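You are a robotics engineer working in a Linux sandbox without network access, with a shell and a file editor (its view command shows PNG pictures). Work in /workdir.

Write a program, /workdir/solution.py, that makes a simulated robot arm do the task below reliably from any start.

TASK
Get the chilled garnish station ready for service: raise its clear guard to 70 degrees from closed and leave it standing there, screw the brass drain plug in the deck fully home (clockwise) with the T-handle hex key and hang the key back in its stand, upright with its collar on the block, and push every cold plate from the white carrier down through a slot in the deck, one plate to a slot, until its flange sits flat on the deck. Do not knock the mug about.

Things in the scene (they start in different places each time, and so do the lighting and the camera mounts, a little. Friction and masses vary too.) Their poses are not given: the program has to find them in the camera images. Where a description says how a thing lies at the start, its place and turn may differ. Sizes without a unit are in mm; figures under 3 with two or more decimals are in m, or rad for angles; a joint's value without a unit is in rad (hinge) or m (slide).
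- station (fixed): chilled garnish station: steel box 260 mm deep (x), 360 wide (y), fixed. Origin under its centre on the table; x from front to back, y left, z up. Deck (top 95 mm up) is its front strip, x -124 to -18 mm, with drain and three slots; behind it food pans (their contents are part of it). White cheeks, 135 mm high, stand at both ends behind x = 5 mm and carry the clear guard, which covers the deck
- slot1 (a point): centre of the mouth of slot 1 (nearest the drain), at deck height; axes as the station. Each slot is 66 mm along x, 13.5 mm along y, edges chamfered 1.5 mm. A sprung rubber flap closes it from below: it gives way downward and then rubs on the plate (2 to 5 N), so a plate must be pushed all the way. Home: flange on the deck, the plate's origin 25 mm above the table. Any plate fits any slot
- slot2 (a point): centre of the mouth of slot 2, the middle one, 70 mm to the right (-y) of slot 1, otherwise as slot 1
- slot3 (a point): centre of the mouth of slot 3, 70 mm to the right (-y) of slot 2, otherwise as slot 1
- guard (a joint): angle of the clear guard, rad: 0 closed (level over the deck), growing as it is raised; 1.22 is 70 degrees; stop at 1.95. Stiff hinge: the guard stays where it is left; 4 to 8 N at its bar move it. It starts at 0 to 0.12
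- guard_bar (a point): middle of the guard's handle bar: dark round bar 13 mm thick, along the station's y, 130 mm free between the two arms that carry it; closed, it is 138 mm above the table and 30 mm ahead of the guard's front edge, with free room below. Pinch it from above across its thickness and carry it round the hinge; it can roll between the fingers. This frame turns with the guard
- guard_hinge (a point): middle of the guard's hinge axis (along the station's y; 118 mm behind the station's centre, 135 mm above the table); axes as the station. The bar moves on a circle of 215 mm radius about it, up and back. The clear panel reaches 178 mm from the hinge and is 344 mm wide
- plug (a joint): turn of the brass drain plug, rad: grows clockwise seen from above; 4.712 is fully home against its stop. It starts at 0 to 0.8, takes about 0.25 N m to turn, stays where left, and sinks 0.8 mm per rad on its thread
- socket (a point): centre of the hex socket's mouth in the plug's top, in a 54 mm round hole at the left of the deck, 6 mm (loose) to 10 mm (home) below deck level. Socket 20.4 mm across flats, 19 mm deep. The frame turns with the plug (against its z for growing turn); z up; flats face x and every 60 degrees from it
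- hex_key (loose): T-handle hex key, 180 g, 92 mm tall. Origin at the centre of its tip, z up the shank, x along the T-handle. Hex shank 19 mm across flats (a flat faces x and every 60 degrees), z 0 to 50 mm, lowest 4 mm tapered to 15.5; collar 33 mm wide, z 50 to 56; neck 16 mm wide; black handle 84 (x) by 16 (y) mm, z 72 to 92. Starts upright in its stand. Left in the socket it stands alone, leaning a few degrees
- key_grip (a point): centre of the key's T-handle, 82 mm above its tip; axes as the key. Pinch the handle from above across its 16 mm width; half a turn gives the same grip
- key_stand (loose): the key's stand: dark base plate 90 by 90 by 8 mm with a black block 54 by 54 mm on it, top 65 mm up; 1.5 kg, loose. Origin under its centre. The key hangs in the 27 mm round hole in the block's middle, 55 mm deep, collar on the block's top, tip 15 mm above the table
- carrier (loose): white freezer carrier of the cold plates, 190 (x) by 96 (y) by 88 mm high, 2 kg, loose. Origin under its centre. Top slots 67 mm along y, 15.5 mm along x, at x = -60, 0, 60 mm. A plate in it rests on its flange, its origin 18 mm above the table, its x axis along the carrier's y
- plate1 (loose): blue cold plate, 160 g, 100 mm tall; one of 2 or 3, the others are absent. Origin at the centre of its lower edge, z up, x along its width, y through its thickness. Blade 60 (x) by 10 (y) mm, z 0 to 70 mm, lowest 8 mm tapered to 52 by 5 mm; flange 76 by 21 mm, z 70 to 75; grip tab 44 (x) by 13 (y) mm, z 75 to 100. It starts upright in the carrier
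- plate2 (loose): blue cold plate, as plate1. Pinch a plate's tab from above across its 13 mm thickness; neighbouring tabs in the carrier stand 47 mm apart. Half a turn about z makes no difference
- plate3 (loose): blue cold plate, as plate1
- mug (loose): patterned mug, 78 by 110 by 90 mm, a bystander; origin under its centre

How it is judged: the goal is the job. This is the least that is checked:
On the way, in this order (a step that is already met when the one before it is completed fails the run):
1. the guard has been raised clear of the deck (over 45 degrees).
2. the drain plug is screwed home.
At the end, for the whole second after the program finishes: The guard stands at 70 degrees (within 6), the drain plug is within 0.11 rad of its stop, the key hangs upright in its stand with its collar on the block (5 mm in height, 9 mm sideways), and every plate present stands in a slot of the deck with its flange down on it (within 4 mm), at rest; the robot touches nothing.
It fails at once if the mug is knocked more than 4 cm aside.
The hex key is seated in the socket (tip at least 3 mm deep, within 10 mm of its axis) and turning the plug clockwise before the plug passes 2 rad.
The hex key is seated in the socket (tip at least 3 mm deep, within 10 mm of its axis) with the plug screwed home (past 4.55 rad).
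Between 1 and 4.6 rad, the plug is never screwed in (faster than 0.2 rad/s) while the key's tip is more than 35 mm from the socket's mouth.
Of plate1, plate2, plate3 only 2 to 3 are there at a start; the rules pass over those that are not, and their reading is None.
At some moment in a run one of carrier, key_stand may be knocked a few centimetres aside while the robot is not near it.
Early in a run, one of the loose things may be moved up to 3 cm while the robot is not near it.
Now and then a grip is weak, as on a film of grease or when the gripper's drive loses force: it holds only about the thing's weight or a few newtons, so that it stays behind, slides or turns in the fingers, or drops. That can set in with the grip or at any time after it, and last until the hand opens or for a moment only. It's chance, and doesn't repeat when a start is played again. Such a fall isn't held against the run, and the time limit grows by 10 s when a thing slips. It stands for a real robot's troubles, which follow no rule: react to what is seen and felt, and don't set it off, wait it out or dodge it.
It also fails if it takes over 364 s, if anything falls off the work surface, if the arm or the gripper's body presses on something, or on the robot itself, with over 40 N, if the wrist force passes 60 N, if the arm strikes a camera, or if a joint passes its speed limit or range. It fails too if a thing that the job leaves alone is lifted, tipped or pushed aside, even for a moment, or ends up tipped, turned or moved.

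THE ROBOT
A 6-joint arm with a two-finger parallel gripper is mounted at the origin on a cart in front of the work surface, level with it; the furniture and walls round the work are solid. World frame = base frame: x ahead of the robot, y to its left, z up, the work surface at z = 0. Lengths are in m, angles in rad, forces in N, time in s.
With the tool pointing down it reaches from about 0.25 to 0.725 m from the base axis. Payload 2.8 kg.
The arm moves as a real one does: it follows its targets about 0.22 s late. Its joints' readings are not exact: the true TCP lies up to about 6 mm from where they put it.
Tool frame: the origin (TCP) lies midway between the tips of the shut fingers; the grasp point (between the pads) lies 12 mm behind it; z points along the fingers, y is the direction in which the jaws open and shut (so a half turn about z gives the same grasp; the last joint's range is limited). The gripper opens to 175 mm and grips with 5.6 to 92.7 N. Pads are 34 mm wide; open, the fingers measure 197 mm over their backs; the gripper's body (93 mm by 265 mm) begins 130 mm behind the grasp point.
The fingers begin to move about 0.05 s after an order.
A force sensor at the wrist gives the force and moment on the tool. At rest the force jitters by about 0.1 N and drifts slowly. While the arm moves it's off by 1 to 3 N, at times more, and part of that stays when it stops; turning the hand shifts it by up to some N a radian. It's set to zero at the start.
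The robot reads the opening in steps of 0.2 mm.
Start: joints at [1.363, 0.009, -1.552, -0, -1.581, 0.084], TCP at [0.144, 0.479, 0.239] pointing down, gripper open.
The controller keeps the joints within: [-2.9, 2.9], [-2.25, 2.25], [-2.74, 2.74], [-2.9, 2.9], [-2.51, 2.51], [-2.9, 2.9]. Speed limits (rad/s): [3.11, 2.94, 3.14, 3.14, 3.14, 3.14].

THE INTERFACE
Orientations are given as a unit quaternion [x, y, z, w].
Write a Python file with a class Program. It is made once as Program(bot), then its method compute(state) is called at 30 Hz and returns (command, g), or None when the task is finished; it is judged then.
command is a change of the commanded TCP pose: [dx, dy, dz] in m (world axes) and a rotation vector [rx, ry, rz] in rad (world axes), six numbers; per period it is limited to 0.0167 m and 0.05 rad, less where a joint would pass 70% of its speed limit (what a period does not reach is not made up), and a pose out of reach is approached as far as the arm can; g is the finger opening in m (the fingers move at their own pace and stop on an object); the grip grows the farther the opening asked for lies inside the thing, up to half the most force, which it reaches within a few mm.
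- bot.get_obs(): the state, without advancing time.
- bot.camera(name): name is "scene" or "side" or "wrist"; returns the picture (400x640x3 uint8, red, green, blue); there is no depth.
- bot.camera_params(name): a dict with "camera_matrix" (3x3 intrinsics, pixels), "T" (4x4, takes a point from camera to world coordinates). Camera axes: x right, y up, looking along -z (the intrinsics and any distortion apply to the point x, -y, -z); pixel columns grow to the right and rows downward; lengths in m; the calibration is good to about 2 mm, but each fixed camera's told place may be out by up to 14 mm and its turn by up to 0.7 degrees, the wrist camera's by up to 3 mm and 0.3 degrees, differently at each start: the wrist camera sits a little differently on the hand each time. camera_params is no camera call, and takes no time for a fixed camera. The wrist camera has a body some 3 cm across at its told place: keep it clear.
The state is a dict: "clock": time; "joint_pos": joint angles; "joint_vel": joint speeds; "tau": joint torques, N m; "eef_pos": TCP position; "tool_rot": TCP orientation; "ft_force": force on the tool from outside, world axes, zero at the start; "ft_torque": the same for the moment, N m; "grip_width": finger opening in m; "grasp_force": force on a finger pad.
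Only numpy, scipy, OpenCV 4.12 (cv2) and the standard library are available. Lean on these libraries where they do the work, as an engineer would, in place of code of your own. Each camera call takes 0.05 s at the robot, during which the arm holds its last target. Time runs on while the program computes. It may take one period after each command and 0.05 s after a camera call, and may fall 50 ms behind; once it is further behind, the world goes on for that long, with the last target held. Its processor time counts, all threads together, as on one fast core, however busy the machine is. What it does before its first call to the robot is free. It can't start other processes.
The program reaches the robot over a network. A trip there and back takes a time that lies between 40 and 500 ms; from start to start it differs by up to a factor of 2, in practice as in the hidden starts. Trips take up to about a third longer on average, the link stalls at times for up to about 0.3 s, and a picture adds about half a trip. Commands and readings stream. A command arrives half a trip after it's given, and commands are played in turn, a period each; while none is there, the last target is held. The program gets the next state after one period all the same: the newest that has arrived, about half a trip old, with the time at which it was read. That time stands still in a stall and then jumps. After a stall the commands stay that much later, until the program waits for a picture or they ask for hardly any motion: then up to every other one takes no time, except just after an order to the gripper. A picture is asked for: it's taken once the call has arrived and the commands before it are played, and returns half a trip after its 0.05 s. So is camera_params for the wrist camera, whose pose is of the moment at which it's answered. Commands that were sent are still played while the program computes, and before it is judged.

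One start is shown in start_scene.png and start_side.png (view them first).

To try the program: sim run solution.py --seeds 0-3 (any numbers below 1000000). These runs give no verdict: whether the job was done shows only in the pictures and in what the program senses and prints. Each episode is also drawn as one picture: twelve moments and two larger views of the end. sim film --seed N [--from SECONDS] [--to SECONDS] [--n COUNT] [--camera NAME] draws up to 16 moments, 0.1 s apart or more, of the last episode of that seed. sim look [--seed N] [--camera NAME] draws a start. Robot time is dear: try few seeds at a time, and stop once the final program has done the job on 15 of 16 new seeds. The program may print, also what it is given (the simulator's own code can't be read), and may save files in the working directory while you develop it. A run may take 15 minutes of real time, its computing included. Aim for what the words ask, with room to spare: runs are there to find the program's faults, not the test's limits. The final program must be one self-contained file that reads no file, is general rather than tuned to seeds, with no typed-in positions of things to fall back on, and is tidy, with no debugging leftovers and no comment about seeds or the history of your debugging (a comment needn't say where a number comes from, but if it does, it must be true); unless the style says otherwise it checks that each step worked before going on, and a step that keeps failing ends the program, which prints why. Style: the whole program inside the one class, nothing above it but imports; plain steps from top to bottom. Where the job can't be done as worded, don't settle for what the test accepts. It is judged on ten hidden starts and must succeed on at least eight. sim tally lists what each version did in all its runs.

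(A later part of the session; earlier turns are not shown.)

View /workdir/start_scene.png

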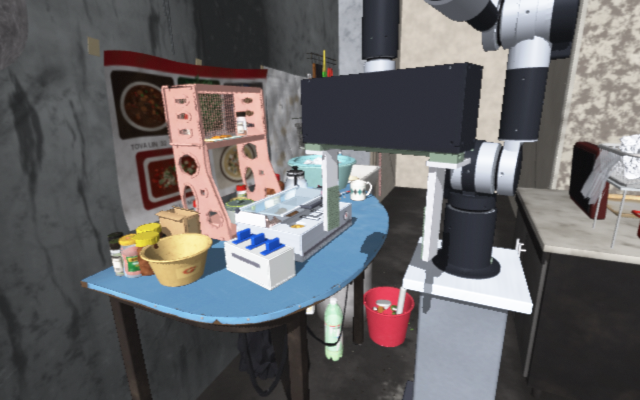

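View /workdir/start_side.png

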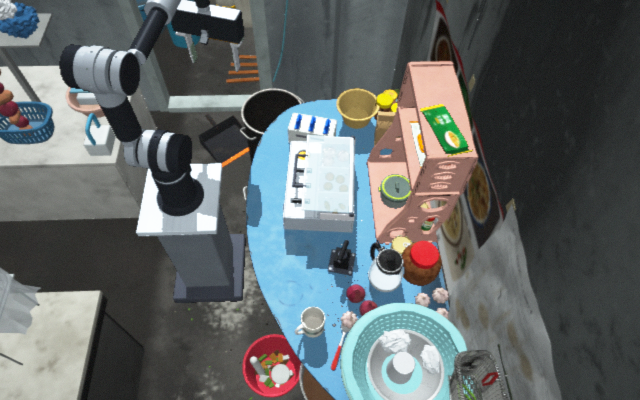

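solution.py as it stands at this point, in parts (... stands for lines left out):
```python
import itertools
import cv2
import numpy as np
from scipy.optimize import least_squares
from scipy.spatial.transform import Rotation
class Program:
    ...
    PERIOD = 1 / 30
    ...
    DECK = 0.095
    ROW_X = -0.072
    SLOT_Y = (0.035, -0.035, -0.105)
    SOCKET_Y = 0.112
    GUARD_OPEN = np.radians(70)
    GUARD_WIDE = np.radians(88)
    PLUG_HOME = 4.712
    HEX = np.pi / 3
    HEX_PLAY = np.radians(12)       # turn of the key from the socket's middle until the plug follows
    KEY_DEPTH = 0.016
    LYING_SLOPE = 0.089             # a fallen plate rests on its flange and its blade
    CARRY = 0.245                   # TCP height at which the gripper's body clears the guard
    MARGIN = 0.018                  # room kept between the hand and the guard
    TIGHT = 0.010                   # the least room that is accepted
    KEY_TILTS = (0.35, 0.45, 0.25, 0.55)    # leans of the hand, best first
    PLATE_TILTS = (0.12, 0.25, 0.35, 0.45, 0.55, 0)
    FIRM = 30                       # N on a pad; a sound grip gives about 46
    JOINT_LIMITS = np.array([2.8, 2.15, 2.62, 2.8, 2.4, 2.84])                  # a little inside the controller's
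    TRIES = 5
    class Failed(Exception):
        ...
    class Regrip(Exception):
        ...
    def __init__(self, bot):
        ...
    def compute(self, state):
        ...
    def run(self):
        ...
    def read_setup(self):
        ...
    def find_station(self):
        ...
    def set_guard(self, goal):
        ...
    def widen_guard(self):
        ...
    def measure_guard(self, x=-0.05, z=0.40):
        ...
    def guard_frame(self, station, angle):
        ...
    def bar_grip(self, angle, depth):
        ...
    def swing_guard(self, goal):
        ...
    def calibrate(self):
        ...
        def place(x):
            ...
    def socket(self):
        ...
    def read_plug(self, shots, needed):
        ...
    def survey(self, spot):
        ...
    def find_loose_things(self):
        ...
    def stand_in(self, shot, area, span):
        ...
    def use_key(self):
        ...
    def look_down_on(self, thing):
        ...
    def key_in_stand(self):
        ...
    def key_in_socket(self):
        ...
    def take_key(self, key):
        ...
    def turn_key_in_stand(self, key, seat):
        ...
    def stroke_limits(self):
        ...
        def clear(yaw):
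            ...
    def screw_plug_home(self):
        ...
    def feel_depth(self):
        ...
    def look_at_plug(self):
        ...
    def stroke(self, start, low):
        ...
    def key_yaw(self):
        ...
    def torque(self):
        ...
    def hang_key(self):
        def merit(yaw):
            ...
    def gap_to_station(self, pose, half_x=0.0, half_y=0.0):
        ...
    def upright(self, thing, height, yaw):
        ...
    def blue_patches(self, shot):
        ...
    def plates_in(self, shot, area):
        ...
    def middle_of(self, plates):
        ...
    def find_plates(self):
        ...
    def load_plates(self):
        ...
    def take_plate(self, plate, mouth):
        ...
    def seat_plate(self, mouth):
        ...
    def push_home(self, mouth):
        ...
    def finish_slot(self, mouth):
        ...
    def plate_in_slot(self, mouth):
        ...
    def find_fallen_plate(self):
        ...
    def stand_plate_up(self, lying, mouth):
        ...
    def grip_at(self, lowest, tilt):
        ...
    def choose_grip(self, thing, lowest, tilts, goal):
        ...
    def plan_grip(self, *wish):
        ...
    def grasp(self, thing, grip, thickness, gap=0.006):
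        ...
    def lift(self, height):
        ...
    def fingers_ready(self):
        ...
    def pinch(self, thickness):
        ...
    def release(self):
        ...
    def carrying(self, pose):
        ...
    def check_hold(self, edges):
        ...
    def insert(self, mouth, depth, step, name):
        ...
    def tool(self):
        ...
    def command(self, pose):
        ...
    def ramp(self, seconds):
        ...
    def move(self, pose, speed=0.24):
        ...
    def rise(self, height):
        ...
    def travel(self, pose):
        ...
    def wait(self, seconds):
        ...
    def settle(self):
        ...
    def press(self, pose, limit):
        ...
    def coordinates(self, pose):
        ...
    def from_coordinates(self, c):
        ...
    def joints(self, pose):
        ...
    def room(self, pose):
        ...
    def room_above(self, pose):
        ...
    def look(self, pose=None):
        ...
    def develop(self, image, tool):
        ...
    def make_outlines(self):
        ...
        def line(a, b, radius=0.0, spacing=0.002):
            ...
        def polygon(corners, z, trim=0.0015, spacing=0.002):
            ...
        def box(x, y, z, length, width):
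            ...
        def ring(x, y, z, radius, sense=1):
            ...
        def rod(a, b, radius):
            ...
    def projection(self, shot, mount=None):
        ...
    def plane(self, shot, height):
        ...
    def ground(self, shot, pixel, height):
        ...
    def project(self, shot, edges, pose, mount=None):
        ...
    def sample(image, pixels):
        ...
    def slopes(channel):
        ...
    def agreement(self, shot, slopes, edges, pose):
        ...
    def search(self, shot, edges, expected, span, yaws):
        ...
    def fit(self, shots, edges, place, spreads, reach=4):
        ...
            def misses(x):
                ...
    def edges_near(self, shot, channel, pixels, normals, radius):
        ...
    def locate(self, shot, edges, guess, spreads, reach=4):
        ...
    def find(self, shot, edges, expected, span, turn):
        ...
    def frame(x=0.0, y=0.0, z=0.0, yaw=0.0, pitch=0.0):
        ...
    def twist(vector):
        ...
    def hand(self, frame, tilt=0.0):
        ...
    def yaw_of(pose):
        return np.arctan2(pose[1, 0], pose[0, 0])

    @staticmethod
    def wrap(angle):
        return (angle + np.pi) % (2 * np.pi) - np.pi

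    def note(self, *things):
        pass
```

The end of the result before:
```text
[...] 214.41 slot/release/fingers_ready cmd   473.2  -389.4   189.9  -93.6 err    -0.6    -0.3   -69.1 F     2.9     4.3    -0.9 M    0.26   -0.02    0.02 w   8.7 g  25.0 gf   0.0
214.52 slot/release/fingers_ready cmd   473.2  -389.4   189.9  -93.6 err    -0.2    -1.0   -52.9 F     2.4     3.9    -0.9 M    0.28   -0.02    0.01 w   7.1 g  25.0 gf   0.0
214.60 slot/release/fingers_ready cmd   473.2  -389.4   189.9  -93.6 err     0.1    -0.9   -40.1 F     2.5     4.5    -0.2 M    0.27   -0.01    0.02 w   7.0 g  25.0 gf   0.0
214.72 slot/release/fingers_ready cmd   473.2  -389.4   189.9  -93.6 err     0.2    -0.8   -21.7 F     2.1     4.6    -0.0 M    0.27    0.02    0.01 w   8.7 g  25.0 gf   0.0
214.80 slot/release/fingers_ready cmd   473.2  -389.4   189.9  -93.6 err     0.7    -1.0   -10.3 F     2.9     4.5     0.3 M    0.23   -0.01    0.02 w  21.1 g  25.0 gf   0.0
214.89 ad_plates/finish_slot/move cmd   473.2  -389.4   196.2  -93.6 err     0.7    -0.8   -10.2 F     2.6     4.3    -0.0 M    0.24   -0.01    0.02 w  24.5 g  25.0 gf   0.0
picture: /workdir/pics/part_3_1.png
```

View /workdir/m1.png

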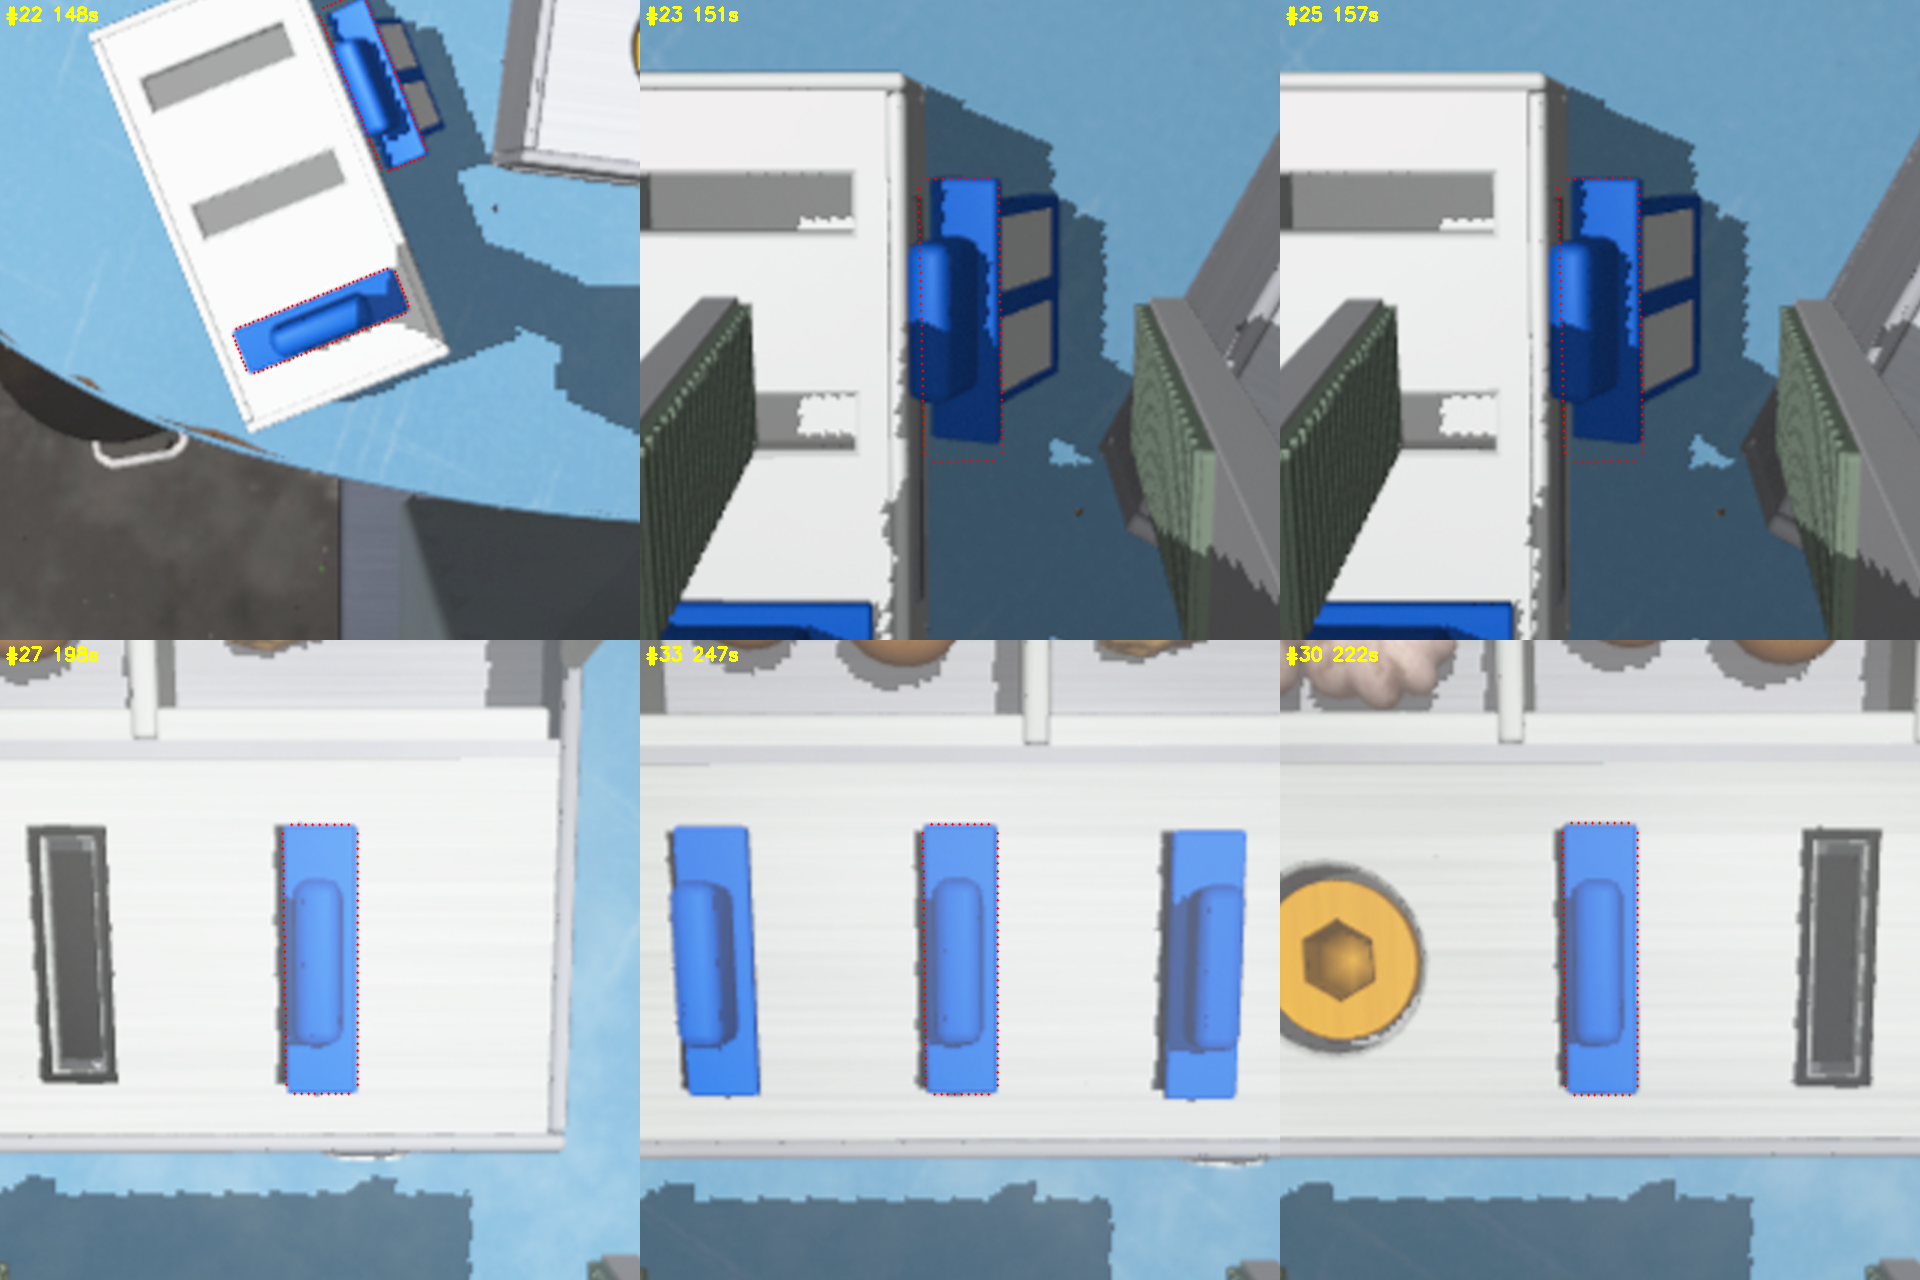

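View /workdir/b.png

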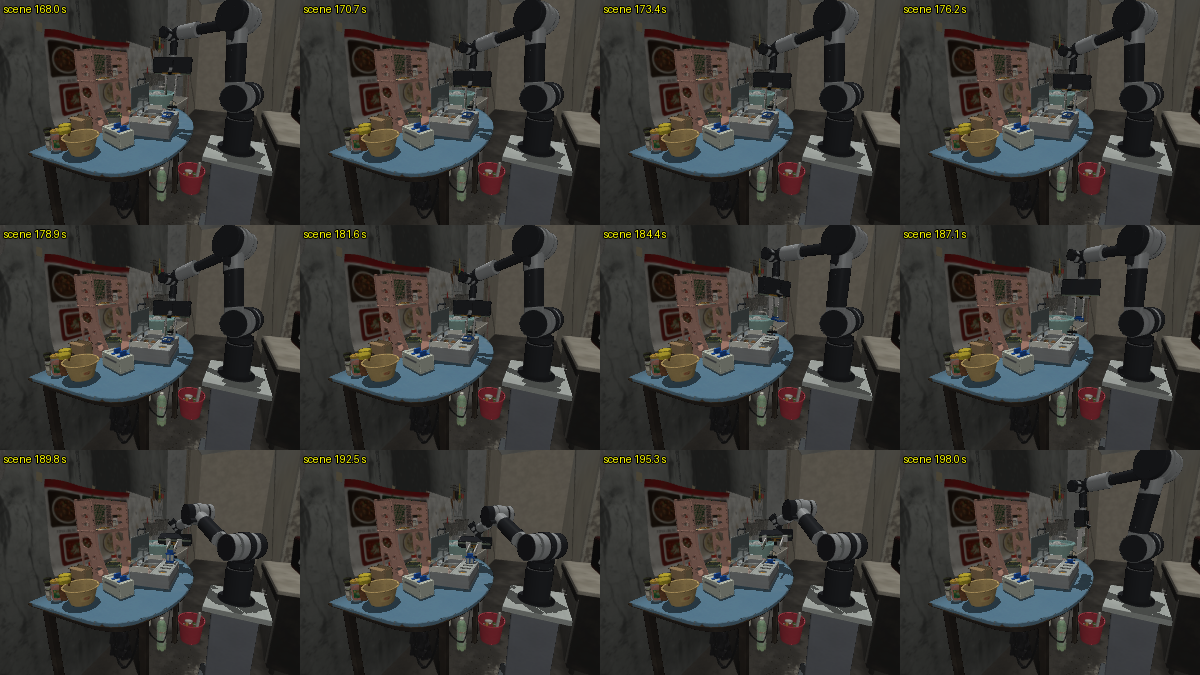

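```bash
cd /workdir; cp solution.py noted.py; python3 - <<'E'
import re
s=open('solution.py').read()
s=s.replace("\n    def note(self, *things):\n        pass\n","")
s=re.sub(r"\n *self\.note\(.*\)(?=\n)","",s)
open('solution.py','w').write(s)
E
cat -n solution.py | sed -n 1,470p
```

```bash
cd /workdir; sleep 1; cat -n solution.py | sed -n '471,720p'
```

```text
     1	import itertools
     2	
     3	import cv2
     4	import numpy as np
     5	from scipy.optimize import least_squares
     6	from scipy.spatial.transform import Rotation
     7	
     8	
     9	class Program:
    10	    """Raises the guard, screws the drain plug home, hangs up the key and loads the cold plates.
    11	
    12	    Poses are 4x4 matrices in the frame of the arm's own readings. Steps that take time are
    13	    generators which yield one command per period. Things are found by matching their
    14	    outlines to the edges in the wrist camera's pictures.
    15	    """
    16	
    17	    PERIOD = 1 / 30
    18	
    19	    # The station, in its own frame.
    20	    DECK = 0.095
    21	    ROW_X = -0.072
    22	    SLOT_Y = (0.035, -0.035, -0.105)
    23	    SOCKET_Y = 0.112
    24	    GUARD_OPEN = np.radians(70)
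    25	    GUARD_WIDE = np.radians(88)
    26	    PLUG_HOME = 4.712
    27	
    28	    HEX = np.pi / 3
    29	    HEX_PLAY = np.radians(12)       # turn of the key from the socket's middle until the plug follows
    30	    KEY_DEPTH = 0.016
    31	    LYING_SLOPE = 0.089             # a fallen plate rests on its flange and its blade
    32	    CARRY = 0.245                   # TCP height at which the gripper's body clears the guard
    33	    MARGIN = 0.018                  # room kept between the hand and the guard
    34	    TIGHT = 0.010                   # the least room that is accepted
    35	    KEY_TILTS = (0.35, 0.45, 0.25, 0.55)    # leans of the hand, best first
    36	    PLATE_TILTS = (0.12, 0.25, 0.35, 0.45, 0.55, 0)
    37	    FIRM = 30                       # N on a pad; a sound grip gives about 46
    38	    JOINT_LIMITS = np.array([2.8, 2.15, 2.62, 2.8, 2.4, 2.84])                  # a little inside the controller's
    39	    TRIES = 5
    40	
    41	    class Failed(Exception):
    42	        """A step keeps failing."""
    43	
    44	    class Regrip(Exception):
    45	        """The thing in hand has to be let go, found and taken afresh."""
    46	
    47	    def __init__(self, bot):
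    48	        cv2.setNumThreads(1)
    49	        self.bot = bot
    50	        self.make_outlines()
    51	        self.state = None
    52	        self.stalled = 0            # periods since the last new reading
    53	        self.opening = 0.175
    54	        self.gap = 0.03             # the opening with which the last thing was approached
    55	        self.pinched = None         # thickness of what the fingers should be holding
    56	        self.in_hand = None         # pose of the held thing in the tool frame
    57	        self.steps = self.run()
    58	
    59	    def compute(self, state):
    60	        fresh = self.state is None or state["clock"] > self.state["clock"]
    61	        self.stalled = 0 if fresh else self.stalled + 1
    62	        self.state = state
    63	        try:
    64	            return next(self.steps, None)
    65	        except self.Failed as reason:
    66	            print("Stopped:", reason)
    67	            return None
    68	
    69	    # ------------------------------------------------------------------ the job
    70	
    71	    def run(self):
    72	        self.read_setup()
    73	        yield from self.find_station()
    74	        self.station = yield from self.measure_guard(-0.17, 0.24)
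    75	        yield from self.set_guard(self.GUARD_OPEN)
    76	        yield from self.calibrate()
    77	        yield from self.find_loose_things()
    78	        yield from self.use_key()
    79	        yield from self.load_plates()
    80	        yield from self.measure_guard()
    81	        yield from self.set_guard(self.GUARD_OPEN)
    82	        print("The station is ready.")
    83	
    84	    def read_setup(self):
    85	        """Reads the camera's place on the hand and times a trip over the network."""
    86	        self.target = self.tool()
    87	        clocks = []
    88	        for _ in range(3):
    89	            camera = self.bot.camera_params("wrist")
    90	            clocks.append(self.bot.get_obs()["clock"])
    91	        self.trip = float(np.clip((clocks[2] - clocks[0]) / 2, 0.15, 0.6))
    92	        self.lens = camera["camera_matrix"] @ np.diag([1.0, -1.0, -1.0])
    93	        self.mount = np.linalg.inv(self.target) @ camera["T"]
    94	
    95	    def find_station(self):
    96	        """Looks over the table ahead of the robot for the deck's slots and drain."""
    97	        for reach in (0.40, 0.50, 0.32):
    98	            view = self.frame(reach, 0, 0.36)
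    99	            shot = yield from self.look(self.hand(view @ self.frame(y=-0.07, yaw=np.pi / 2)))
   100	            area = self.frame(reach - self.ROW_X)
   101	            guess, score = self.search(shot, self.deck_edges, area, 0.16, np.arange(-0.5, 0.5, 0.02))
   102	            self.station, match = self.locate(shot, self.deck_edges, guess, (0.005, 0.005, 0.003, 0.03))
   103	            if match > 0.5:
   104	                return
   105	        raise self.Failed("the station is not to be seen")
   106	
   107	    # ------------------------------------------------------------------ guard
   108	
   109	    def set_guard(self, goal):
   110	        for _ in range(self.TRIES):
   111	            if abs(self.guard - goal) < np.radians(2.5):
   112	                return
   113	            try:
   114	                yield from self.swing_guard(goal)
   115	            except self.Regrip as reason:
   116	                print("Guard:", reason)
   117	            yield from self.release()
   118	            yield from self.move(self.target @ self.frame(z=-0.06))
   119	            yield from self.measure_guard()
   120	        raise self.Failed("the guard does not come to its angle")
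   121	
   122	    def widen_guard(self):
   123	        """Makes room for the hand; the guard is brought back to 70 degrees at the end."""
   124	        print("Opening the guard wider for now.")
   125	        yield from self.measure_guard()
   126	        yield from self.set_guard(self.GUARD_WIDE)
   127	
   128	    def measure_guard(self, x=-0.05, z=0.40):
   129	        """Sets the guard's angle from a view above the station. Returns the station's pose in that view."""
   130	        view = self.hand(self.station @ self.frame(x, -0.07, z, np.pi / 2))
   131	        if self.target[2, 3] < z - 0.08:        # rise in front of the guard
   132	            yield from self.rise(self.CARRY)
   133	            beside = (np.linalg.inv(self.station) @ self.target)[1, 3]
   134	            yield from self.move(self.hand(self.station @ self.frame(-0.1, beside, z - 0.02, 0.8)))
   135	        self.opening = 0.175
   136	        shot = yield from self.look(view)
   137	        station, _ = self.locate(shot, self.deck_edges, self.station, (0.005, 0.005, 0.003, 0.03), 6)
   138	        angles = np.arange(-0.02, 1.7, 0.005)
   139	        slopes = self.slopes(shot["grey"])
   140	        scores = [self.agreement(shot, slopes, self.bar_edges, self.guard_frame(station, a)) for a in angles]
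   141	        rough = angles[np.argmax(scores)]
   142	        (change,), match = self.fit(
   143	            [shot], self.bar_edges, lambda x: (self.guard_frame(station, rough + x[0]), self.mount), [0.05])
   144	        if match < 0.4:
   145	            raise self.Failed("the guard's bar is not to be seen")
   146	        self.guard = rough + change
   147	        return station
   148	
   149	    def guard_frame(self, station, angle):
   150	        return station @ self.frame(0.118, 0, 0.135, pitch=angle)
   151	
   152	    def bar_grip(self, angle, depth):
   153	        """Hand on the bar; it leans towards the robot as the guard rises, away from what stands behind."""
   154	        bar = (self.guard_frame(np.eye(4), angle) @ self.frame(-0.215, 0, 0.003))[:3, 3]
   155	        lean = 0.22 * angle + 0.7 * max(0, angle - self.GUARD_OPEN)
   156	        across = self.station @ self.frame(*bar, pitch=-lean) @ self.frame(yaw=np.pi / 2)
   157	        return self.hand(across) @ self.frame(z=depth)
   158	
   159	    def swing_guard(self, goal):
   160	        """Carries the bar round the hinge, giving way to forces that do not turn the guard."""
   161	        start, depth = self.guard, 0.024 if self.guard < 1 else 0.018
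   162	        self.opening = self.gap = 0.031
   163	        yield from self.move(self.bar_grip(start, -0.045))
   164	        yield from self.fingers_ready()
   165	        yield from self.move(self.bar_grip(start, depth), 0.08)
   166	        yield from self.settle()
   167	        rest = self.state["ft_force"].copy()
   168	        yield from self.pinch(0.013)
   169	        give = self.tool()[:3, 3] - self.target[:3, 3]
   170	        swing = goal - start
   171	        for share in self.ramp(1 + 5 * abs(swing)):
   172	            angle = start + share * swing
   173	            free = self.guard_frame(self.station, angle)[:3, :2]
   174	            force = (self.state["ft_force"] - rest) @ free
   175	            give += free @ (force - np.clip(force, -5, 5)) * 0.00025 * self.PERIOD
   176	            yield self.command(self.frame(*give) @ self.bar_grip(angle, depth))
   177	        yield from self.settle()
   178	
   179	    # ------------------------------------------------------------------ calibration
   180	
   181	    def calibrate(self):
   182	        """Finds the deck's height by touch, then the station and the camera's mount from three views."""
   183	        shots = []
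   184	        yield from self.move(self.hand(self.station @ self.frame(-0.13, -0.03, 0.36, 1.5)))
   185	        for yaw in (1.5, 0, -1.5):
   186	            view = self.station @ self.frame(-0.13, -0.02 * yaw, 0.17, yaw)
   187	            shots.append((yield from self.look(self.hand(view))))
   188	        self.opening = 0.0
   189	        spot = self.station @ self.frame(self.ROW_X - 0.02, 0.0, self.DECK)
   190	        yield from self.move(self.hand(spot @ self.frame(z=0.04)))
   191	        yield from self.fingers_ready()
   192	        yield from self.move(self.hand(spot @ self.frame(z=0.009)))
   193	        if not (yield from self.press(self.hand(spot @ self.frame(z=-0.009)), 4)):
   194	            raise self.Failed("the deck is not where it was seen")
   195	        self.station[2, 3] = self.tool()[2, 3] - self.DECK
   196	        yield from self.rise(0.17)
   197	
   198	        def place(x):
   199	            return (self.station @ self.frame(x[0], x[1], 0, x[2]), self.mount @ self.twist(x[3:]))
   200	
   201	        x, match = self.fit(shots, self.deck_edges, place, [0.01, 0.01, 0.03] + [0.003] * 3 + [0.004] * 3, 10)
   202	        self.station, self.mount = place(x)
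   203	        if match < 0.6:
   204	            raise self.Failed("the views of the deck do not agree")
   205	        self.socket_offset = np.zeros(3)
   206	        self.plug = 0.4             # the middle of its range at the start
   207	        self.plug_is_home = False
   208	        self.plug_unsure = not self.read_plug(shots, 0.75)
   209	
   210	    # ------------------------------------------------------------------ key and plug
   211	
   212	    def socket(self):
   213	        """The socket's mouth, with the station's axes."""
   214	        height = self.DECK - 0.006 - 0.0008 * self.plug
   215	        return self.frame(*self.socket_offset) @ self.station @ self.frame(self.ROW_X, self.SOCKET_Y, height)
   216	
   217	    def read_plug(self, shots, needed):
   218	        """Sets the plug's turn to the one nearest the expected that fits the hexagon, if that is seen well enough."""
   219	        expected = self.socket() @ self.frame(yaw=-self.plug)
   220	        seen, match = max((self.find(shot, self.socket_edges, expected, 0.003, 0.52) for shot in shots),
   221	                          key=lambda found: found[1])
   222	        if match >= needed:
   223	            self.plug -= self.yaw_of(np.linalg.inv(expected) @ seen)
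   224	        return match >= needed
   225	
   226	    def survey(self, spot):
   227	        """Looks down from high up on the table round a spot."""
   228	        yield from self.rise(self.CARRY)
   229	        yield from self.move(self.hand(self.frame(spot[0, 3] - 0.03, spot[1, 3], 0.36), 0.2))
   230	        self.opening = 0.175
   231	        yield from self.fingers_ready()
   232	        return (yield from self.look())
   233	
   234	    def find_loose_things(self):
   235	        """Finds the carrier's plates on one side of the station and the key's stand on the other."""
   236	        self.plates, self.stand = [], None
   237	        for side in (1, -1):
   238	            area = self.station @ self.frame(y=side * 0.33)
   239	            area[0, 3] = 0.52       # the middle of the arm's reach
   240	            shot = yield from self.survey(area)
   241	            plates = self.plates_in(shot, area)
   242	            if plates:
   243	                self.plates = plates
   244	                self.carrier = self.middle_of(plates)
   245	                if len(plates) < 3 and np.hypot(*(self.carrier - area)[:2, 3]) > 0.06:
   246	                    yield from self.find_plates()
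   247	            else:
   248	                stand, match = self.stand_in(shot, area, 0.19)
   249	                self.stand = stand if match > 0.35 else self.stand
   250	        if self.stand is None or not self.plates:
   251	            raise self.Failed("the key's stand or the plates are not to be seen")
   252	
   253	    def stand_in(self, shot, area, span):
   254	        guess, score = self.search(shot, self.base_edges, area, span, np.arange(-0.8, 0.8, 0.05))
   255	        stand, match = self.locate(shot, self.stand_edges, guess, (0.005, 0.005, 0, 0.05))
   256	        return stand, match
   257	
   258	    def use_key(self):
   259	        """Screws the plug home and hangs the key up, taking the key afresh whenever it slips."""
   260	        key = yield from self.key_in_stand()
   261	        for _ in range(self.TRIES):
   262	            if key is None:
   263	                raise self.Failed("the key is neither in its stand nor in the socket")
   264	            try:
   265	                yield from self.take_key(key)
   266	                if not self.plug_is_home:
   267	                    yield from self.screw_plug_home()
   268	                yield from self.hang_key()
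   269	            except self.Regrip as reason:
   270	                print("Key:", reason)
   271	            yield from self.release()
   272	            yield from self.move(self.frame(z=0.07) @ self.target, 0.12)
   273	            key = None
   274	            if np.hypot(*(self.target - self.socket())[:2, 3]) < 0.1:
   275	                key = yield from self.key_in_socket()
   276	            if key is None:
   277	                key = yield from self.key_in_stand()
   278	                if key is not None and self.plug_is_home:
   279	                    return
   280	        raise self.Failed("the key keeps slipping")
   281	
   282	    def look_down_on(self, thing):
   283	        """A picture from straight above a thing, with the hand between it and the robot."""
   284	        yield from self.rise(0.17)
   285	        self.opening = 0.085
   286	        views = (self.hand(self.upright(thing, 0.2 - thing[2, 3], yaw) @ self.frame(-0.075)) for yaw in (0, -0.5, 0.5))
   287	        yield from self.travel(max(views, key=self.room))
   288	        yield from self.fingers_ready()
   289	        return (yield from self.look())
   290	
   291	    def key_in_stand(self):
   292	        """The key's pose if it hangs in its stand."""
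   293	        shot = yield from self.look_down_on(self.stand)
   294	        stand, match = self.stand_in(shot, self.stand, 0.08)
   295	        if match < 0.4:
   296	            raise self.Failed("the key's stand is not to be seen")
   297	        if np.hypot(*(stand - self.stand)[:2, 3]) > 0.02:
   298	            shot = yield from self.look_down_on(stand)
   299	        self.stand = stand
   300	        key, match = self.find(shot, self.hung_key_edges, stand @ self.frame(z=0.015), 0.006, 1.58)
   301	        return key if match > 0.4 else None
   302	
   303	    def key_in_socket(self):
   304	        """The key's pose if it stands in the socket, where it leans."""
   305	        floor = self.socket() @ self.frame(z=-0.019)
   306	        shot = yield from self.look_down_on(floor)
   307	        key, match = self.find(shot, self.handle_edges, floor, 0.015, 1.58)
   308	        if match < 0.5:
   309	            return None
   310	        lean = np.cross([0, 0, 1], key[:3, 3] - floor[:3, 3]) / 0.082
   311	        return self.twist(np.r_[floor[:3, 3], lean]) @ self.frame(yaw=self.yaw_of(key))
   312	
   313	    def take_key(self, key):
   314	        seat = self.socket() @ self.frame(z=-self.KEY_DEPTH)
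   315	        in_stand = self.gap_to_station(key) > 0
   316	        if in_stand and not self.choose_grip(key, 0.063, self.KEY_TILTS, seat):
   317	            yield from self.turn_key_in_stand(key, seat)
   318	        key, grip = yield from self.plan_grip(key, 0.063, self.KEY_TILTS, seat)
   319	        yield from self.travel(self.frame(z=0.08) @ key @ grip)
   320	        if in_stand:
   321	            key, match = self.find((yield from self.look()), self.hung_key_edges, key, 0.01, 0.2)
   322	            if match < 0.4:
   323	                raise self.Regrip("it is no longer where it was seen")
   324	        yield from self.grasp(key, grip, 0.016)
   325	        yield from self.lift(0.15 if in_stand else 0.045)
   326	
   327	    def turn_key_in_stand(self, key, seat):
   328	        """Pinches the handle by its ends and turns it to where the usual grip has room, if that can be done."""
   329	        turns = [turn for turn in (0.5, -0.5, 1.0, -1.0, 1.5, -1.5)
   330	                 if self.choose_grip(key @ self.frame(yaw=turn), 0.063, self.KEY_TILTS, seat)]
   331	        for turn, tilt, side in itertools.product(turns, (0, 0.25, 0.45), (1, -1)):
   332	            grip = self.grip_at(0.066, tilt)
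   333	            sweep = [key @ self.frame(yaw=side * np.pi / 2 + yaw) for yaw in np.linspace(0, turn, 6)]
   334	            if all(self.gap_to_station(pose, 0.02, 0.06) > 0.002 and self.room_above(pose @ grip) > self.TIGHT
   335	                   for pose in sweep):
   336	                yield from self.travel(self.frame(z=0.08) @ sweep[0] @ grip)
   337	                yield from self.grasp(sweep[0], grip, 0.084)
   338	                for pose in sweep:
   339	                    yield from self.move(self.carrying(pose @ self.frame(z=0.003)))
   340	                raise self.Regrip("turned in its stand to make room for the hand")
   341	
   342	    def stroke_limits(self):
   343	        """The turns of the held key over the socket between which the hand has room."""
   344	        def clear(yaw):
   345	            poses = (self.socket() @ self.frame(z=z, yaw=yaw) for z in (-self.KEY_DEPTH, 0.025))
   346	            return all(self.room(self.carrying(pose)) >= self.MARGIN for pose in poses)
   347	
   348	        low = high = 0.0
   349	        while low > -0.9 and clear(low - 0.03):
   350	            low -= 0.03
   351	        while high < 0.8 and clear(high + 0.03):
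   352	            high += 0.03
   353	        return low + 0.12, high     # some room is kept for feeling the stop
   354	
   355	    def screw_plug_home(self):
   356	        """The hand cannot turn far beside the guard, so the key is set in afresh for each stroke."""
   357	        low, high = self.stroke_limits()
   358	        if high - low < self.HEX + self.HEX_PLAY:
   359	            raise self.Failed("there is no room to turn the key")
   360	        if self.plug_unsure:
   361	            yield from self.look_at_plug()
   362	        for _ in range(8):
   363	            start = high - (high + self.plug) % self.HEX
   364	            mouth = self.socket() @ self.frame(yaw=start)
   365	            yield from self.travel(self.carrying(mouth @ self.frame(z=0.025)))
   366	            slid = yield from self.check_hold(self.held_key_edges)
   367	            self.socket_offset += yield from self.insert(mouth, self.KEY_DEPTH, 0.0025, "the socket")
   368	            if slid:
   369	                yield from self.feel_depth()
   370	            if (yield from self.stroke(start, low)):
   371	                yield from self.look_at_plug()
   372	                if -0.04 < self.plug - self.PLUG_HOME < 0.075:
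   373	                    self.plug_is_home = True
   374	                    return
   375	                if self.plug > self.PLUG_HOME:      # it met no stop, so it is one flat short
   376	                    self.plug -= self.HEX
   377	        raise self.Failed("the plug does not come home")
   378	
   379	    def feel_depth(self):
   380	        """After the key has slid in the fingers, finds its place in them from the socket's floor."""
   381	        seat = self.tool() @ self.in_hand
   382	        yield from self.press(self.frame(z=-0.015) @ self.target, 4)
   383	        self.in_hand = self.in_hand @ self.frame(z=self.socket()[2, 3] - 0.019 - (self.tool() @ self.in_hand)[2, 3])
   384	        if np.linalg.inv(self.in_hand)[2, 3] > 0.079:
   385	            raise self.Regrip("it has slid to the fingertips")
   386	        yield from self.move(self.carrying(seat))
   387	
   388	    def look_at_plug(self):
   389	        """Holds the key aside to read the plug's turn; a shadow may call for more than one view."""
   390	        shots = []
   391	        for x, y, needed in ((0, -0.065, 0.75), (-0.03, 0.055, 0.75), (-0.04, -0.13, 0.5)):
   392	            yield from self.travel(self.carrying(self.socket() @ self.frame(x, y, 0.035)))
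   393	            shots.append((yield from self.look()))
   394	            if self.read_plug(shots, needed):
   395	                self.plug_unsure = False
   396	                return
   397	        raise self.Failed("the socket is not to be seen")
   398	
   399	    def stroke(self, start, low):
   400	        """Turns the seated key clockwise and lifts it out. Tells whether it was turned up to the stop.
   401	
   402	        The last stroke creeps on until the torque rises; much more would make the key jump the flats.
   403	        """
   404	        seat = self.socket() @ self.frame(z=-self.KEY_DEPTH)
   405	        before, rest = self.plug, self.torque()
   406	        home = start - self.HEX_PLAY - (self.PLUG_HOME - before)
   407	        end = max(low, home + 0.03)
   408	        self.plug_unsure = True
   409	        for share in self.ramp(0.3 + (start - end) / 0.7):
   410	            self.plug = before + max(0, start - self.key_yaw() - self.HEX_PLAY)
   411	            yield self.command(self.carrying(seat @ self.frame(yaw=start + share * (end - start))))
   412	        yield from self.settle()
   413	        running = self.torque() - rest
   414	        while home > low and end > home - 0.18 and self.torque() - rest < max(0.36, running + 0.1):
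   415	            end -= 0.07 * self.PERIOD
   416	            yield self.command(self.carrying(seat @ self.frame(yaw=end)))
   417	        self.plug = min(self.PLUG_HOME, before + start - end - self.HEX_PLAY)
   418	        free = self.frame(yaw=start - (self.plug - before) - 0.04)
   419	        yield from self.move(self.carrying(seat @ free))
   420	        yield from self.wait(0.2)
   421	        yield from self.move(self.carrying(self.socket() @ free @ self.frame(z=0.025)), 0.06)
   422	        self.plug_unsure = False
   423	        return home > low
   424	
   425	    def key_yaw(self):
   426	        return self.yaw_of(np.linalg.inv(self.station) @ self.tool() @ self.in_hand)
   427	
   428	    def torque(self):
   429	        """Moment about the line from the wrist sensor to the key's tip, to which forces on the tip add nothing."""
   430	        axis = self.tool()[:3, :3] @ (self.in_hand[:3, 3] + [0, 0, 0.29])
   431	        return -self.state["ft_torque"] @ axis / np.linalg.norm(axis)
   432	
   433	    def hang_key(self):
   434	        def merit(yaw):
   435	            key = self.upright(self.stand, 0.015, yaw)
   436	            gap = min(self.gap_to_station(key, 0.044, 0.008), self.gap_to_station(key, 0.02, 0.025))
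   437	            return min(self.room_above(self.carrying(key)), 3 * gap) - 0.002 * abs(yaw)
   438	
   439	        inward = -np.sign((np.linalg.inv(self.station) @ self.stand)[1, 3])
   440	        for side in (inward, inward, -inward):
   441	            view = self.carrying(self.upright(self.stand, 0.15, 0) @ self.frame(-0.04, side * 0.085))
   442	            back = min(0, -0.03 - (np.linalg.inv(self.station) @ view)[0, 3])
   443	            yield from self.travel(self.frame(*self.station[:3, 0] * back) @ view)
   444	            stand, match = self.stand_in((yield from self.look()), self.stand, 0.08)
   445	            self.stand = stand if match > 0.35 else self.stand
   446	            if match > 0.55:
   447	                break
   448	        if match < 0.35:
   449	            raise self.Failed("the key's stand is not to be seen")
   450	        mouth = self.upright(self.stand, 0.065, max(np.arange(-3, 3.1, 0.2), key=merit))
   451	        if self.room_above(self.carrying(mouth @ self.frame(z=-0.05))) < self.TIGHT / 2:
   452	            raise self.Failed("there is no room to hang the key up")
   453	        above = self.carrying(mouth @ self.frame(z=0.1))
   454	        yield from self.move(self.frame(*self.station[:3, 1] * (self.station[:3, 1] @ (above - self.target)[:3, 3])) @ self.target)
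   455	        yield from self.move(above)
   456	        yield from self.move(self.carrying(mouth @ self.frame(z=0.025)), 0.12)
   457	        yield from self.check_hold(self.held_key_edges)
   458	        shift = yield from self.insert(mouth, 0.045, 0.005, "the stand")
   459	        if not (yield from self.press(self.carrying(self.frame(*shift) @ mouth @ self.frame(z=-0.06)), 4)):
   460	            raise self.Regrip("its collar did not meet the block")
   461	
   462	    def gap_to_station(self, pose, half_x=0.0, half_y=0.0):
   463	        """Level distance from the corners of a rectangle round a pose to the station's box; negative inside it."""
   464	        corners = np.array([[i * half_x, j * half_y, 0, 1] for i in (-1, 1) for j in (-1, 1)])
   465	        corners = corners @ (np.linalg.inv(self.station) @ pose).T
   466	        return np.max(np.abs(corners[:, :2]) - [0.13, 0.18], axis=1).min()
   467	
   468	    def upright(self, thing, height, yaw):
   469	        """A frame above a thing's origin, turned by yaw from the station's axes."""
   470	        return self.frame(*(thing[:3, 3] + [0, 0, height]), self.yaw_of(self.station) + yaw)
```

```text
   471	
   472	    # ------------------------------------------------------------------ plates
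   473	
   474	    def blue_patches(self, shot):
   475	        """Pixel centres of the patches that have the plates' colour."""
   476	        red, green, blue = cv2.split(shot["colour"])
   477	        mask = ((green < 0.6 * blue) & (red < 0.5 * blue) & (blue > 35)).astype(np.uint8)
   478	        _, _, stats, centres = cv2.connectedComponentsWithStats(mask)
   479	        return centres[1:][stats[1:, cv2.CC_STAT_AREA] > 300]
   480	
   481	    def plates_in(self, shot, area):
   482	        """The plates that stand in the carrier, somewhere round a spot on the table beside the station."""
   483	        plates = []
   484	        for centre in self.blue_patches(shot):
   485	            near = self.frame(*self.ground(shot, centre, area[2, 3] + 0.1), area[2, 3] + 0.018)
   486	            if np.hypot(*(near - area)[:2, 3]) < 0.25 and self.gap_to_station(near) > 0:
   487	                plate, match = self.find(shot, self.flange_edges, near, 0.012, 1.58)
   488	                if match > 0.45:
   489	                    plates.append(plate)
   490	        return plates
   491	
   492	    def middle_of(self, plates):
   493	        return self.frame(*np.mean(plates, axis=0)[:2, 3], self.station[2, 3])
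   494	
   495	    def find_plates(self):
   496	        self.plates = self.plates_in((yield from self.survey(self.carrier)), self.carrier)
   497	        if self.plates:
   498	            self.carrier = self.middle_of(self.plates)
   499	
   500	    def load_plates(self):
   501	        """Fills the slots until a look at the carrier shows it empty and every plate is accounted for."""
   502	        free, left = list(self.SLOT_Y), len(self.plates)
   503	        self.lost_at = self.carrier
   504	        for _ in range(len(free) + self.TRIES):
   505	            for _ in range(2):
   506	                if len(self.plates) < left or not self.plates:
   507	                    yield from self.find_plates()
   508	                    left = max(left, len(self.plates))
   509	                    if not left:
   510	                        return
   511	            fallen = len(self.plates) < left
   512	            slot_y = free[-1] if fallen else free[0]
   513	            mouth = self.station @ self.frame(self.ROW_X, slot_y, self.DECK)
   514	            try:
   515	                if fallen:
   516	                    yield from self.stand_plate_up((yield from self.find_fallen_plate()), mouth)
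   517	                else:
   518	                    yield from self.take_plate(self.plates.pop(0), mouth)
   519	                    yield from self.seat_plate(mouth)
   520	            except self.Regrip as reason:
   521	                print("Plate:", reason)
   522	                self.plates, self.lost_at = [], self.tool()
   523	            if (yield from self.finish_slot(mouth)):
   524	                free.remove(slot_y)
   525	                left -= 1
   526	            if not free:
   527	                return
   528	        raise self.Failed("the plates keep slipping")
   529	
   530	    def take_plate(self, plate, mouth):
   531	        plate, grip = yield from self.plan_grip(plate, 0.078, self.PLATE_TILTS, mouth @ self.frame(z=-0.07))
   532	        yield from self.rise(0.17)
   533	        self.opening = 0.08
   534	        yield from self.travel(self.frame(z=0.06) @ plate @ grip)
   535	        plate, match = self.find((yield from self.look()), self.flange_edges, plate, 0.008, 0.2)
   536	        if match < 0.6:
   537	            raise self.Regrip("it is no longer where it was seen")
   538	        yield from self.grasp(plate, grip, 0.013)
   539	        yield from self.lift(0.15)
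   540	
   541	    def seat_plate(self, mouth):
   542	        yield from self.travel(self.carrying(mouth @ self.frame(z=0.035)))
   543	        yield from self.check_hold(self.held_plate_edges)
   544	        shift = yield from self.insert(mouth, 0.064, 0.004, "the slot")
   545	        yield from self.push_home(self.frame(*shift) @ mouth)
   546	
   547	    def push_home(self, mouth):
   548	        seated = yield from self.press(self.carrying(mouth @ self.frame(z=-0.092)), 10)
   549	
   550	    def finish_slot(self, mouth):
   551	        """Lets go, and pushes home a plate that stands proud. Tells whether the slot now holds a plate."""
   552	        for _ in range(self.TRIES):
   553	            yield from self.release()
   554	            yield from self.move(self.frame(z=0.05) @ self.target, 0.12)
   555	            if np.hypot(*(self.target - mouth)[:2, 3]) > 0.06:
   556	                return False
   557	            plate = yield from self.plate_in_slot(mouth)
   558	            if plate is None:
   559	                return False
   560	            proud = plate[2, 3] + 0.07 - mouth[2, 3]
   561	            if proud < 0.003:
   562	                return True
   563	            try:
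   564	                plate, grip = yield from self.plan_grip(plate, 0.080, self.PLATE_TILTS, mouth @ self.frame(z=-0.07))
   565	                yield from self.move(self.frame(z=0.05) @ plate @ grip)
   566	                yield from self.grasp(plate, grip, 0.013, 0.015)
   567	                yield from self.move(self.carrying(mouth @ self.frame(z=proud - 0.07)))
   568	                yield from self.move(self.carrying(mouth @ self.frame(z=min(proud, 0.01) - 0.07)), 0.04)
   569	                yield from self.push_home(mouth)
   570	            except self.Regrip as reason:
   571	                print("Plate:", reason)
   572	        raise self.Failed("a plate does not go home")
   573	
   574	    def plate_in_slot(self, mouth):
   575	        """The pose of a plate standing at any depth in a slot."""
   576	        self.opening = 0.12
   577	        yield from self.rise(0.21)
   578	        yield from self.fingers_ready()
   579	        shot = yield from self.look(self.hand(mouth @ self.frame(-0.075, 0, 0.115)))
   580	        guesses = (self.search(shot, self.flange_edges, mouth @ self.frame(z=z), 0.003 + 0.2 * (z + 0.07), (-0.04, 0, 0.04))
   581	                   for z in np.arange(-0.07, 0.001, 0.01))
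   582	        guess, score = max(guesses, key=lambda found: found[1])
   583	        plate, match = self.locate(shot, self.flange_edges, guess, (0.003, 0.003, 0.02, 0.05))
   584	        return plate if match > 0.6 else None
   585	
   586	    def find_fallen_plate(self):
   587	        """The pose of a plate lying flat on the table, the carrier or the deck: x points to its tab, z up."""
   588	        for spot in (self.lost_at, self.station @ self.frame(-0.1), self.carrier):
   589	            shot = yield from self.survey(spot)
   590	            found = []
   591	            for centre, surface in itertools.product(self.blue_patches(shot), (0, 0.088, self.DECK)):
   592	                height = self.station[2, 3] + surface + 0.0087
   593	                near = self.frame(*self.ground(shot, centre, height), height)
   594	                if (surface == self.DECK) == (self.gap_to_station(near) < 0):
   595	                    found.append(self.find(shot, self.fallen_edges, near, 0.03, np.pi))
   596	            lying, match = max(found, key=lambda option: option[1], default=(None, 0))
   597	            if match > 0.55:
   598	                shot = yield from self.look_down_on(lying)
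   599	                lying, match = self.find(shot, self.fallen_edges, lying, 0.008, 0.1)
   600	            if match > 0.65:
   601	                return lying
   602	        raise self.Failed("a plate has fallen and does not lie flat where it can be seen")
   603	
   604	    def stand_plate_up(self, lying, mouth):
   605	        """Pinches a lying plate across its tab's width and sets it half-way into the slot, the hand nearly level."""
   606	        axes = np.array([[0, 0, 1, 0], [1, 0, 0, 0], [0, 1, 0, 0], [0, 0, 0, 1.0]])
   607	        plate = lying @ self.frame(pitch=-self.LYING_SLOPE) @ self.frame(-0.05) @ axes
   608	        grip = self.hand(self.frame(0, -0.006, 0.095, -np.pi / 2), 1.3)
   609	        mouth = mouth @ self.frame(yaw=np.pi)
   610	        if -1 < self.room_above(plate @ grip) < self.TIGHT:
   611	            yield from self.widen_guard()
   612	        if min(self.room_above(plate @ grip), self.room(mouth @ self.frame(z=0.02) @ grip)) < self.TIGHT:
   613	            raise self.Failed("a plate has fallen where the hand cannot pick it up")
   614	        self.opening = self.gap = 0.058
   615	        self.in_hand = np.linalg.inv(grip)
   616	        yield from self.travel(self.frame(z=0.145 - (plate @ grip)[2, 3]) @ plate @ grip)
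   617	        if (yield from self.press(plate @ grip, 5)) and self.tool()[2, 3] > (plate @ grip)[2, 3] + 0.004:
   618	            raise self.Regrip("something is in the way of the fingers")
   619	        yield from self.pinch(0.044)
   620	        yield from self.move(self.frame(z=self.CARRY - self.target[2, 3]) @ self.target, 0.1)
   621	        front = mouth @ self.frame(0.06, 0, 0.06) @ grip
   622	        yield from self.travel(self.hand(self.frame(*front[:3, 3], self.coordinates(front)[3])))
   623	        yield from self.move(front)
   624	        yield from self.move(self.carrying(mouth @ self.frame(z=0.02)), 0.1)
   625	        yield from self.insert(mouth, 0.038, 0.004, "the slot")
   626	
   627	    # ------------------------------------------------------------------ holding things
   628	
   629	    def grip_at(self, lowest, tilt):
   630	        """A hand pose relative to a thing, with the pads' lowest corner at the given height on it."""
   631	        return self.hand(self.frame(0.012 * np.tan(tilt), 0, lowest + 0.017 * np.sin(tilt)), tilt)
   632	
   633	    def choose_grip(self, thing, lowest, tilts, goal):
   634	        """The first of the tilts that has room, both here and with the thing at its goal.
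   635	
   636	        Returns the thing's pose (possibly half a turn round) and the hand's pose relative to it, or None.
   637	        """
   638	        ways_round = sorted((thing, thing @ self.frame(yaw=np.pi)), key=lambda pose: abs(self.joints(self.hand(pose))[5]))
   639	        for needed, tilt, pose in itertools.product((self.MARGIN, self.TIGHT), tilts, ways_round):
   640	            grip = self.grip_at(lowest, tilt)
   641	            if self.room_above(pose @ grip) >= needed and self.room_above(goal @ grip) >= needed:
   642	                return pose, grip
   643	        return None
   644	
   645	    def plan_grip(self, *wish):
   646	        """As choose_grip, but opens the guard wider for the time being if nothing else makes room."""
   647	        if not self.choose_grip(*wish):
   648	            yield from self.widen_guard()
   649	        choice = self.choose_grip(*wish)
   650	        if not choice:
   651	            raise self.Failed("no grip clears the guard")
   652	        return choice
   653	
   654	    def grasp(self, thing, grip, thickness, gap=0.006):
   655	        """From above a thing: narrows the fingers to leave a gap on each side, goes down and pinches."""
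   656	        self.opening = self.gap = thickness + 2 * gap
   657	        self.in_hand = np.linalg.inv(grip)
   658	        yield from self.move(self.frame(z=self.target[2, 3] - (thing @ grip)[2, 3]) @ thing @ grip)
   659	        yield from self.fingers_ready()
   660	        yield from self.move(thing @ grip, 0.08)
   661	        yield from self.settle()
   662	        yield from self.pinch(thickness)
   663	
   664	    def lift(self, height):
   665	        """Lifts the held thing straight up; sets it back if the grip has gone weak on the way."""
   666	        start = self.target
   667	        yield from self.move(self.frame(z=height) @ start, 0.11)
   668	        if self.state["grasp_force"] < self.FIRM:
   669	            yield from self.move(self.frame(z=0.015) @ start, 0.08)
   670	            yield from self.press(start, 4)
   671	            raise self.Regrip("the grip went weak")
   672	
   673	    def fingers_ready(self):
   674	        until = self.state["clock"] + 4
   675	        while abs(self.state["grip_width"] - self.opening) > 0.003:
   676	            if self.state["clock"] > until:
   677	                raise self.Failed("the fingers do not move")
   678	            yield self.command(self.target)
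   679	
   680	    def pinch(self, thickness):
   681	        """Closes the fingers on a thing, afresh if the grip feels weak."""
   682	        for _ in range(3):
   683	            self.opening = thickness - 0.006
   684	            yield from self.wait(self.trip + 0.5)
   685	            if self.state["grasp_force"] > self.FIRM:
   686	                self.pinched = thickness
   687	                return
   688	            print("The grip feels weak; closing again.")
   689	            yield from self.release()
   690	        raise self.Regrip("the fingers get no firm grip")
   691	
   692	    def release(self):
   693	        self.pinched = None
   694	        self.opening = self.gap
   695	        yield from self.fingers_ready()
   696	
   697	    def carrying(self, pose):
   698	        """The hand pose that puts the held thing at the given pose."""
   699	        return pose @ np.linalg.inv(self.in_hand)
   700	
   701	    def check_hold(self, edges):
   702	        """Looks at the held thing and corrects its pose in the hand if it has slid."""
   703	        shot = yield from self.look()
   704	        expected = shot["tool"] @ self.in_hand
   705	        seen, match = self.locate(shot, edges, expected, (0.004, 0.002, 0.03, 0.01), 8)
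   706	        slid = match > 0.7 and expected[2, 3] - seen[2, 3] > 0.0045
   707	        if slid:
   708	            self.in_hand = self.in_hand @ self.frame(z=seen[2, 3] - expected[2, 3])
   709	        return slid
   710	
   711	    def insert(self, mouth, depth, step, name):
   712	        """Feels the held thing's tip into an opening and lowers it. Returns the sideways shift it took."""
   713	        ring = [step * np.array([np.cos(a), np.sin(a), 0]) for a in np.arange(6) * self.HEX]
   714	        for shift in [np.zeros(3)] + ring:
   715	            aim = self.frame(*shift) @ mouth
   716	            yield from self.move(self.carrying(aim @ self.frame(z=0.003)), 0.08)
   717	            if not (yield from self.press(self.carrying(aim @ self.frame(z=-0.005)), 10)):
   718	                break
   719	            yield from self.move(self.frame(z=0.005) @ self.target)
   720	        else:
```

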